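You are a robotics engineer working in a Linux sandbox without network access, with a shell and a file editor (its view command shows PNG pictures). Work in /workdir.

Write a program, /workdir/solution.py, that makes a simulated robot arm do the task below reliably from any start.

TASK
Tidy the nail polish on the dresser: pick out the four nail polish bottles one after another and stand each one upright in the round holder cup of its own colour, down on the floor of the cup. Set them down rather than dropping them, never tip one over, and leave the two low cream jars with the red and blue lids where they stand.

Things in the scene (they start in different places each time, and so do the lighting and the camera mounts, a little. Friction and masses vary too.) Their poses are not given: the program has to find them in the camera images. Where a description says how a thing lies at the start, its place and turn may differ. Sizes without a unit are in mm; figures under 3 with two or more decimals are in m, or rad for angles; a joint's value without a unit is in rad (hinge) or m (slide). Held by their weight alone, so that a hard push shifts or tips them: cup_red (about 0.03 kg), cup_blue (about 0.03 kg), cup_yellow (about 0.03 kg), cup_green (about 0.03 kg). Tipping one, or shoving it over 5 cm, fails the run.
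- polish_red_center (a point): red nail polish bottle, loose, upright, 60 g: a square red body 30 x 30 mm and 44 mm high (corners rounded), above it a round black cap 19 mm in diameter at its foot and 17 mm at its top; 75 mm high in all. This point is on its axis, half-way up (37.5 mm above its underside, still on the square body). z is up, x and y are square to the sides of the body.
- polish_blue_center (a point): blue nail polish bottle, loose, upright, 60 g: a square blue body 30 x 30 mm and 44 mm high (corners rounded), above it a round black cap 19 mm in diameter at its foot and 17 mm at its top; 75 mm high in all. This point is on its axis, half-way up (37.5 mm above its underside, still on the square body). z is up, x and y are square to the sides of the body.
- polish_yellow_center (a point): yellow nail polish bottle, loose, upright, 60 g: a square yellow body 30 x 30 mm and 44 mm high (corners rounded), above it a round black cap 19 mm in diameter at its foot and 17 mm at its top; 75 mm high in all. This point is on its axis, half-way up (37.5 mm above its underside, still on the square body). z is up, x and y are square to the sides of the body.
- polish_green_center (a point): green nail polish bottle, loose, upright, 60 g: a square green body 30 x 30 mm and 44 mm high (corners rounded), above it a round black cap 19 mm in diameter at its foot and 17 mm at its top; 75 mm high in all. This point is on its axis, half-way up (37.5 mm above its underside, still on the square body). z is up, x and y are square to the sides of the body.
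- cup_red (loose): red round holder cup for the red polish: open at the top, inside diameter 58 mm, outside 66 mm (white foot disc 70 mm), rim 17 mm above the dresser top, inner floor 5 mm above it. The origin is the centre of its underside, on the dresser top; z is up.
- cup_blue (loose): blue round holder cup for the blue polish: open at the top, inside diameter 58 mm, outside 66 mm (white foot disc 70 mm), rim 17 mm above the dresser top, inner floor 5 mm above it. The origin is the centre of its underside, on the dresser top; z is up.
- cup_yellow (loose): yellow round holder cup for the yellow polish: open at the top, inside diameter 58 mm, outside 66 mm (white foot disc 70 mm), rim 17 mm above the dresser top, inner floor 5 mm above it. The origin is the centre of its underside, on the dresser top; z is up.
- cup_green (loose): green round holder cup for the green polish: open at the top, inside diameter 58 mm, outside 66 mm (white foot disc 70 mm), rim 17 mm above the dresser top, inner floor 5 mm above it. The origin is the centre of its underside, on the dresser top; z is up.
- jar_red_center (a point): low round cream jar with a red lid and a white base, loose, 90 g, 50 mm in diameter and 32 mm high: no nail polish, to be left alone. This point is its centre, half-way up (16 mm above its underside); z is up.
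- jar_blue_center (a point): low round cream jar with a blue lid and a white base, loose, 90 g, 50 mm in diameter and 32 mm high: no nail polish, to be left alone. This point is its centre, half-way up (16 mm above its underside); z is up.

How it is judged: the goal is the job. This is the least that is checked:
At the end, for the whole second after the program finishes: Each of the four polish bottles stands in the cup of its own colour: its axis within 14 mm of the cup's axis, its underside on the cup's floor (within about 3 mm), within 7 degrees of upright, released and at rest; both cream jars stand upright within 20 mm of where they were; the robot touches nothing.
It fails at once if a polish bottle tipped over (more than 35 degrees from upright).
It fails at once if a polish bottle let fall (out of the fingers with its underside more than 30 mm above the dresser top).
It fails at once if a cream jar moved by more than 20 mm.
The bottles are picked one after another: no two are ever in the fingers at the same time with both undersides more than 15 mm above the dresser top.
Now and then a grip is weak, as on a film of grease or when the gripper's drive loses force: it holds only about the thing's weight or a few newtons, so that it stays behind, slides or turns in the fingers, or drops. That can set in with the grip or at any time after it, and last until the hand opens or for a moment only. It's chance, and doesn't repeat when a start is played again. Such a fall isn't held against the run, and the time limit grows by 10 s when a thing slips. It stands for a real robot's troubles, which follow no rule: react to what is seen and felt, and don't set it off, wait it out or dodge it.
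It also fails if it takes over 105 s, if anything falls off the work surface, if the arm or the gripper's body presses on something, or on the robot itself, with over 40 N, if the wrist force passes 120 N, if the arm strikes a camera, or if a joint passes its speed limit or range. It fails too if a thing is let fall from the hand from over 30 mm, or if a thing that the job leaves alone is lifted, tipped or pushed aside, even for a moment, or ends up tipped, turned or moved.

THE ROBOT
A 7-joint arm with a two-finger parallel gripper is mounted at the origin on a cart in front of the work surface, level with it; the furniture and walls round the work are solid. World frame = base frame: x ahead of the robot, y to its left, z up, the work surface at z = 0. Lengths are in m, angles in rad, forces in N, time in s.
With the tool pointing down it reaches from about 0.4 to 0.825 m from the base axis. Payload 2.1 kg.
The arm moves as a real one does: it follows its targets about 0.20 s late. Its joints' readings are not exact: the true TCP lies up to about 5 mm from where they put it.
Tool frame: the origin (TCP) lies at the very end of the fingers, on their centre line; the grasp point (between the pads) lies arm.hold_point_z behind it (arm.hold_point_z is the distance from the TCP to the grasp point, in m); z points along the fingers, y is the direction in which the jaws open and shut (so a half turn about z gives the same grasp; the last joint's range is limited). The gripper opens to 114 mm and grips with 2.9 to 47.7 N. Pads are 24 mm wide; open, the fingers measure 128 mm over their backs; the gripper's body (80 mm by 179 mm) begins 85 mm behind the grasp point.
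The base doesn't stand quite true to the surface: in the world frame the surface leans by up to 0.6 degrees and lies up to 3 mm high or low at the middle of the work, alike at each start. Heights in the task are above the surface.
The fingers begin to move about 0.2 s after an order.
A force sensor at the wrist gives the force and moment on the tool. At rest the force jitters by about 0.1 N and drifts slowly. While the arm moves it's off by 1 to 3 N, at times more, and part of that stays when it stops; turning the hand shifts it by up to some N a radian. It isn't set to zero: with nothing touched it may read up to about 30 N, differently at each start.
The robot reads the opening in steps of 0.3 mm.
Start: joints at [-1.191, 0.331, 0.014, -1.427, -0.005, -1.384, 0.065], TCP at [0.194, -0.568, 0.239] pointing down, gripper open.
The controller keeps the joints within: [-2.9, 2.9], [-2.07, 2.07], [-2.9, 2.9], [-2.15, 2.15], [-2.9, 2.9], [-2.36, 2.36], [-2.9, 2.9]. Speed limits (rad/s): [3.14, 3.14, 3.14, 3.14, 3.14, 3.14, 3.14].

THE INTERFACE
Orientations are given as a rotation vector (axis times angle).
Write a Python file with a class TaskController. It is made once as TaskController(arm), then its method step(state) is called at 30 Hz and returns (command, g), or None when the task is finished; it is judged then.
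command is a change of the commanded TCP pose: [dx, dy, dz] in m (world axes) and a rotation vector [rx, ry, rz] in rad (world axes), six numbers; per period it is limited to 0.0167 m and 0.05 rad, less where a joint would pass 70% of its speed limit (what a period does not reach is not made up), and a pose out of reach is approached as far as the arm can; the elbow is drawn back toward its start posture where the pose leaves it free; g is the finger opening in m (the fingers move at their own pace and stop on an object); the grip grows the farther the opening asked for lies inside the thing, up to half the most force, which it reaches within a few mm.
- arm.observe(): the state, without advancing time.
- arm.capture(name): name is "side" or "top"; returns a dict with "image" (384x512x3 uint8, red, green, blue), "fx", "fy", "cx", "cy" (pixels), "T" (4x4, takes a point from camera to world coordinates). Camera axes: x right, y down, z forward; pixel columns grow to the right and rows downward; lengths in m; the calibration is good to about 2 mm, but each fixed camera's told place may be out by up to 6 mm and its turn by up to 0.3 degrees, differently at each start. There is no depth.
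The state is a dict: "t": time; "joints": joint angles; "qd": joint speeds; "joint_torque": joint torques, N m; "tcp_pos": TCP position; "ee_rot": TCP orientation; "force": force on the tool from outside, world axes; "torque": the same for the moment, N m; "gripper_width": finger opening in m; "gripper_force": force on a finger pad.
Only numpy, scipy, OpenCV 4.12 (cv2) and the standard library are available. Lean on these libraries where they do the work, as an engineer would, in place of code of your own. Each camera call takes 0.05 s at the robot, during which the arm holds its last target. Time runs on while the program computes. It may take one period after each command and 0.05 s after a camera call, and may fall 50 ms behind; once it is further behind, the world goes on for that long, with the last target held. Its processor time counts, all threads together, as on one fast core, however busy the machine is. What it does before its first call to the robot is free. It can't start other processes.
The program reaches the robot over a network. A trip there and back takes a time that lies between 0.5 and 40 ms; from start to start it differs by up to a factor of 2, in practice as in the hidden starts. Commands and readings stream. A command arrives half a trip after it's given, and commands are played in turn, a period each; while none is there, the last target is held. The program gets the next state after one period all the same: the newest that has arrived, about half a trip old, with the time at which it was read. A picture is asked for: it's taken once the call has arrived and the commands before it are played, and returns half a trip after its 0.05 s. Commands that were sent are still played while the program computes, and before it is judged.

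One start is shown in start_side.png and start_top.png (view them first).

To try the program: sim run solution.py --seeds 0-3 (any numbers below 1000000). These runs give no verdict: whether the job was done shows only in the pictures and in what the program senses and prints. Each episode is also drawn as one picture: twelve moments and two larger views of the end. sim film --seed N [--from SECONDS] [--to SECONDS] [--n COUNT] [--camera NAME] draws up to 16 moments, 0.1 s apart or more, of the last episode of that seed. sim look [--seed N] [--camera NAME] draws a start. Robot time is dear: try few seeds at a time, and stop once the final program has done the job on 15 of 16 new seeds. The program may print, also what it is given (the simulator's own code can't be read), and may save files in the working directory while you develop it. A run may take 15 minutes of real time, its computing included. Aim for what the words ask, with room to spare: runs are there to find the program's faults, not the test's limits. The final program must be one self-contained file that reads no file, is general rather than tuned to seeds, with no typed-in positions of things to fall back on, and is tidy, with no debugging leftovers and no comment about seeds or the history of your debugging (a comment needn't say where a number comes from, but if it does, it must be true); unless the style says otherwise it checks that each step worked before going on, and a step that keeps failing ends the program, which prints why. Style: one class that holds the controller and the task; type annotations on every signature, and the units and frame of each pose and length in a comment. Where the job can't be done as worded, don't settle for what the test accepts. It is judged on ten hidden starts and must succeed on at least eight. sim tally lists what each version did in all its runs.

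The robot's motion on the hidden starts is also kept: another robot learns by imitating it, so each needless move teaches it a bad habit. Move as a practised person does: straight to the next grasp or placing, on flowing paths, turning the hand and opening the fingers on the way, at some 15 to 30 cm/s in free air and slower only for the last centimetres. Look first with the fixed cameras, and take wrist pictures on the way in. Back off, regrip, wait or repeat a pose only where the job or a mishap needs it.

View /workdir/start_side.png

View /workdir/start_top.png

```bash
cd /workdir; ls -la; sim --help; sim run --help; sim look --help; sim film --help; nproc; python3 -V
```

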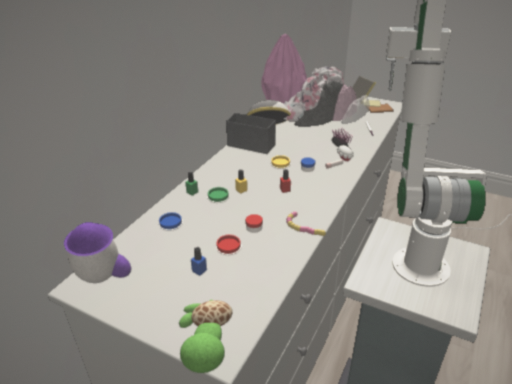

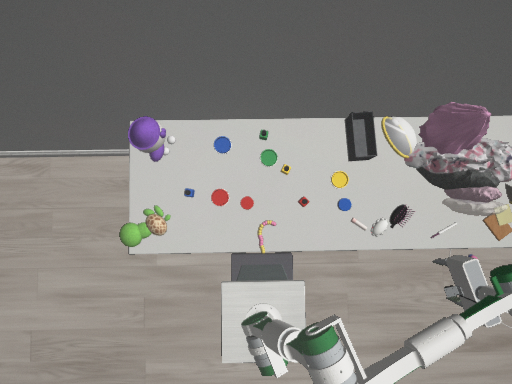

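```text
total 484
drwxr-xr-x  3 agent agent   4096 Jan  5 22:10 .
drwxr-xr-x 23 root  root    4096 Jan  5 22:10 ..
drwxr-xr-x  2 agent agent   4096 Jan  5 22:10 pics
-rw-r--r--  1 agent agent 204347 Jan  1  1970 start_side.png
-rw-r--r--  1 agent agent 276702 Jan  1  1970 start_top.png
usage: sim [-h] {run,look,film,tally} ...

positional arguments:
  {run,look,film,tally}

options:
  -h, --help            show this help message and exit
usage: sim run [-h] [--seeds SEEDS] [--film] program

positional arguments:
  program

options:
  -h, --help     show this help message and exit
  --seeds SEEDS
  --film
usage: sim look [-h] [--seed SEED] [--camera CAMERA]

options:
  -h, --help       show this help message and exit
  --seed SEED
  --camera CAMERA
usage: sim film [-h] [--seed SEED] [--from START] [--to STOP] [--n N]
                [--camera CAMERA]

options:
  -h, --help       show this help message and exit
  --seed SEED
  --from START
  --to STOP
  --n N
  --camera CAMERA
4
Python 3.13.15
```

```bash
cd /workdir; mkdir -p data; cat > probe.py <<'E'
import numpy as np, pickle, time, os
class TaskController:
    def __init__(s, arm):
        s.arm=arm
        d={n:arm.capture(n) for n in ('top','side')}
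        d['top2']=arm.capture('top')
        d['state']=arm.observe()
        np.set_printoptions(precision=4,suppress=True)
        print(arm.hold_point_z,[a for a in dir(arm) if a[0]!='_'],d['state'])
        for n in ('top','side'): print({k:v for k,v in d[n].items() if k!='image'})
        f='data/p%d.pkl'%time.time_ns(); print(f)
        pickle.dump(d,open(f,'wb'))
    def step(s,st): return None
E
sim run probe.py --seeds 0-5; ls data pics; sim look --seed 7; sim tally
```

```text
seed 0: ran (1.47 s)
  peaks (forces smoothed over 0.04 s; joint_speed as a share of its limit): {'wrist_N': 0.25, 'joint_speed': 0.01}
  printed:
    0.0115 ['MotionError', 'capture', 'hold_point_z', 'observe'] {'t': 0.175, 'joints': array([-1.1927,  0.3306,  0.0171, -1.4315, -0.0002, -1.3806,  0.0651]), 'qd': array([ 0.0022,  0.0009,  0.0024, -0.0005,  0.0114,  0.0004, -0.    ]), 'joint_torque': array([  0.2881, -24.09  ,  -0.6456,  10.0927,  -0.3887,  -0.0041,
             0.0122]), 'tcp_pos': array([ 0.1955, -0.5666,  0.2364]), 'ee_rot': array([-2.5513,  1.8244, -0.003 ]), 'force': array([  6.4561,  13.5294, -22.0311]), 'torque': array([0.4505, 0.0095, 0.1294]), 'gripper_force': 0.0, 'gripper_width': 0.113424}
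    {'fx': 354.44219217625744, 'fy': 354.44219217625744, 'cx': 262.60778528889597, 'cy': 187.63699063839925, 'T': array([[ 0.0027, -0.998 ,  0.0635,  0.4483],
           [-1.    , -0.003 , -0.0045,  0.0147],
           [ 0.0047, -0.0635, -0.998 ,  1.3649],
           [ 0.    ,  0.    ,  0.    ,  1.    ]])}
    {'fx': 446.8328610529201, 'fy': 446.8328610529201, 'cx': 247.40852855439306, 'cy': 194.7065646028952, 'T': array([[-0.8685, -0.2669,  0.4177, -0.0445],
           [-0.4957,  0.4746, -0.7274,  0.9484],
           [-0.0042, -0.8388, -0.5445,  0.7762],
           [ 0.    ,  0.    ,  0.    ,  1.    ]])}
    data/p1799187053388383907.pkl
seed 1: ran (1.48 s)
  peaks (forces smoothed over 0.04 s; joint_speed as a share of its limit): {'wrist_N': 0.25, 'joint_speed': 0.01}
  printed:
    0.0115 ['MotionError', 'capture', 'hold_point_z', 'observe'] {'t': 0.1833, 'joints': array([-1.1926,  0.3306,  0.0171, -1.4315, -0.0002, -1.3806,  0.0651]), 'qd': array([0.0058, 0.    , 0.0032, 0.0014, 0.0063, 0.002 , 0.0013]), 'joint_torque': array([  0.2957, -24.0801,  -0.6368,  10.0938,  -0.3903,  -0.0044,
             0.0134]), 'tcp_pos': array([ 0.1956, -0.5665,  0.2364]), 'ee_rot': array([-2.5513,  1.8243, -0.0031]), 'force': array([  1.9427, -12.2753,  -5.624 ]), 'torque': array([0.0166, 0.0102, 0.0175]), 'gripper_force': 0.0, 'gripper_width': 0.113424}
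    {'fx': 354.44219217625744, 'fy': 354.44219217625744, 'cx': 262.60778528889597, 'cy': 187.63699063839925, 'T': array([[-0.0192, -0.9991,  0.0389,  0.448 ],
           [-0.9998,  0.0189, -0.0097,  0.004 ],
           [ 0.009 , -0.0391, -0.9992,  1.3604],
           [ 0.    ,  0.    ,  0.    ,  1.    ]])}
    {'fx': 446.8328610529201, 'fy': 446.8328610529201, 'cx': 247.40852855439306, 'cy': 194.7065646028952, 'T': array([[-0.8772, -0.2709,  0.3965, -0.0267],
           [-0.4802,  0.4907, -0.7271,  0.9534],
           [ 0.0024, -0.8282, -0.5605,  0.7992],
           [ 0.    ,  0.    ,  0.    ,  1.    ]])}
    data/p1799187053330126323.pkl
seed 2: ran (1.49 s)
  peaks (forces smoothed over 0.04 s; joint_speed as a share of its limit): {'wrist_N': 0.25, 'joint_speed': 0.01}
  printed:
    0.0115 ['MotionError', 'capture', 'hold_point_z', 'observe'] {'t': 0.1833, 'joints': array([-1.1926,  0.3306,  0.0171, -1.4315, -0.0002, -1.3806,  0.0651]), 'qd': array([ 0.0054, -0.0013,  0.0034, -0.0014,  0.0073,  0.0011,  0.0011]), 'joint_torque': array([  0.2898, -24.0889,  -0.6345,  10.0963,  -0.3763,  -0.0055,
            -0.0018]), 'tcp_pos': array([ 0.1956, -0.5665,  0.2364]), 'ee_rot': array([-2.5513,  1.8243, -0.0031]), 'force': array([ -0.8648,  -5.021 , -18.974 ]), 'torque': array([ 0.0947, -0.268 ,  0.06  ]), 'gripper_force': 0.0, 'gripper_width': 0.113424}
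    {'fx': 354.44219217625744, 'fy': 354.44219217625744, 'cx': 262.60778528889597, 'cy': 187.63699063839925, 'T': array([[-0.0294, -0.9977,  0.0609,  0.4345],
           [-0.9996,  0.0295, -0.0003, -0.0034],
           [-0.0015, -0.0609, -0.9981,  1.3894],
           [ 0.    ,  0.    ,  0.    ,  1.    ]])}
    {'fx': 446.8328610529201, 'fy': 446.8328610529201, 'cx': 247.40852855439306, 'cy': 194.7065646028952, 'T': array([[-0.8647, -0.2694,  0.424 , -0.0217],
           [-0.5022,  0.4868, -0.7147,  0.9484],
           [-0.0139, -0.8309, -0.5562,  0.7943],
           [ 0.    ,  0.    ,  0.    ,  1.    ]])}
    data/p1799187053421722142.pkl
seed 3: ran (1.47 s)
  peaks (forces smoothed over 0.04 s; joint_speed as a share of its limit): {'wrist_N': 0.25, 'joint_speed': 0.01}
  printed:
    0.0115 ['MotionError', 'capture', 'hold_point_z', 'observe'] {'t': 0.175, 'joints': array([-1.1927,  0.3306,  0.0171, -1.4315, -0.0003, -1.3805,  0.0651]), 'qd': array([ 0.002 , -0.0006,  0.0011, -0.0009,  0.0109, -0.0003, -0.002 ]), 'joint_torque': array([  0.2908, -24.099 ,  -0.6306,  10.0962,  -0.3836,  -0.0077,
             0.0004]), 'tcp_pos': array([ 0.1955, -0.5666,  0.2364]), 'ee_rot': array([-2.5513,  1.8245, -0.003 ]), 'force': array([ 5.5929, -0.0621,  0.4928]), 'torque': array([-0.0036, -0.0399,  0.0381]), 'gripper_force': 0.0, 'gripper_width': 0.113424}
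    {'fx': 354.44219217625744, 'fy': 354.44219217625744, 'cx': 262.60778528889597, 'cy': 187.63699063839925, 'T': array([[-0.0125, -0.9988,  0.0467,  0.4497],
           [-0.9999,  0.0125, -0.0006, -0.0039],
           [ 0.0001, -0.0467, -0.9989,  1.3842],
           [ 0.    ,  0.    ,  0.    ,  1.    ]])}
    {'fx': 446.8328610529201, 'fy': 446.8328610529201, 'cx': 247.40852855439306, 'cy': 194.7065646028952, 'T': array([[-0.8441, -0.3229,  0.428 , -0.0447],
           [-0.5351,  0.4576, -0.7101,  0.9459],
           [ 0.0335, -0.8285, -0.5591,  0.7911],
           [ 0.    ,  0.    ,  0.    ,  1.    ]])}
    data/p1799187053343839373.pkl
seed 4: ran (1.48 s)
  peaks (forces smoothed over 0.04 s; joint_speed as a share of its limit): {'wrist_N': 0.25, 'joint_speed': 0.01}
  printed:
    0.0115 ['MotionError', 'capture', 'hold_point_z', 'observe'] {'t': 0.1833, 'joints': array([-1.1926,  0.3306,  0.0171, -1.4315, -0.0002, -1.3805,  0.0651]), 'qd': array([ 0.0039, -0.0001,  0.0037,  0.0006,  0.0086,  0.0004, -0.0002]), 'joint_torque': array([  0.3007, -24.0889,  -0.6542,  10.1029,  -0.3863,  -0.0032,
            -0.0093]), 'tcp_pos': array([ 0.1956, -0.5666,  0.2364]), 'ee_rot': array([-2.5513,  1.8243, -0.0031]), 'force': array([-15.309 ,  -1.5298,  -4.2136]), 'torque': array([-0.0842,  0.4372,  0.1068]), 'gripper_force': 0.0, 'gripper_width': 0.113424}
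    {'fx': 354.44219217625744, 'fy': 354.44219217625744, 'cx': 262.60778528889597, 'cy': 187.63699063839925, 'T': array([[-0.0323, -0.9972,  0.0668,  0.4499],
           [-0.9994,  0.0317, -0.0106,  0.0032],
           [ 0.0085, -0.0671, -0.9977,  1.357 ],
           [ 0.    ,  0.    ,  0.    ,  1.    ]])}
    {'fx': 446.8328610529201, 'fy': 446.8328610529201, 'cx': 247.40852855439306, 'cy': 194.7065646028952, 'T': array([[-0.8538, -0.306 ,  0.4212, -0.0367],
           [-0.5197,  0.4522, -0.7249,  0.9547],
           [ 0.0314, -0.8378, -0.5451,  0.8004],
           [ 0.    ,  0.    ,  0.    ,  1.    ]])}
    data/p1799187059702102235.pkl
seed 5: ran (1.47 s)
  peaks (forces smoothed over 0.04 s; joint_speed as a share of its limit): {'wrist_N': 0.25, 'joint_speed': 0.01}
  printed:
    0.0115 ['MotionError', 'capture', 'hold_point_z', 'observe'] {'t': 0.175, 'joints': array([-1.1927,  0.3306,  0.0171, -1.4315, -0.0003, -1.3806,  0.0651]), 'qd': array([ 0.0021,  0.0004,  0.0021,  0.0012,  0.012 ,  0.0005, -0.0023]), 'joint_torque': array([  0.2995, -24.0828,  -0.6512,  10.0854,  -0.3831,  -0.0074,
             0.0033]), 'tcp_pos': array([ 0.1955, -0.5666,  0.2364]), 'ee_rot': array([-2.5513,  1.8245, -0.003 ]), 'force': array([  3.0331, -16.1329,  -2.7498]), 'torque': array([-1.0951, -0.0914, -0.469 ]), 'gripper_force': 0.0, 'gripper_width': 0.113424}
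    {'fx': 354.44219217625744, 'fy': 354.44219217625744, 'cx': 262.60778528889597, 'cy': 187.63699063839925, 'T': array([[-0.0203, -0.9971,  0.0732,  0.4235],
           [-0.9998,  0.0198, -0.0071,  0.0028],
           [ 0.0056, -0.0733, -0.9973,  1.3886],
           [ 0.    ,  0.    ,  0.    ,  1.    ]])}
    {'fx': 446.8328610529201, 'fy': 446.8328610529201, 'cx': 247.40852855439306, 'cy': 194.7065646028952, 'T': array([[-0.8731, -0.2688,  0.4068, -0.0149],
           [-0.4875,  0.498 , -0.7172,  0.944 ],
           [-0.0099, -0.8245, -0.5658,  0.784 ],
           [ 0.    ,  0.    ,  0.    ,  1.    ]])}
    data/p1799187059637451677.pkl
6 run
data:
p1799187053330126323.pkl
p1799187053343839373.pkl
p1799187053388383907.pkl
p1799187053421722142.pkl
p1799187059637451677.pkl
p1799187059702102235.pkl

pics:
picture: /workdir/pics/look_1.png
version 1, probe.py: 6 runs, on seeds 0-5; peak wrist force 0 N, highest fall 0 mm, largest shift of a thing to be left alone 0 mm
The program as it stands hasn't run.
```

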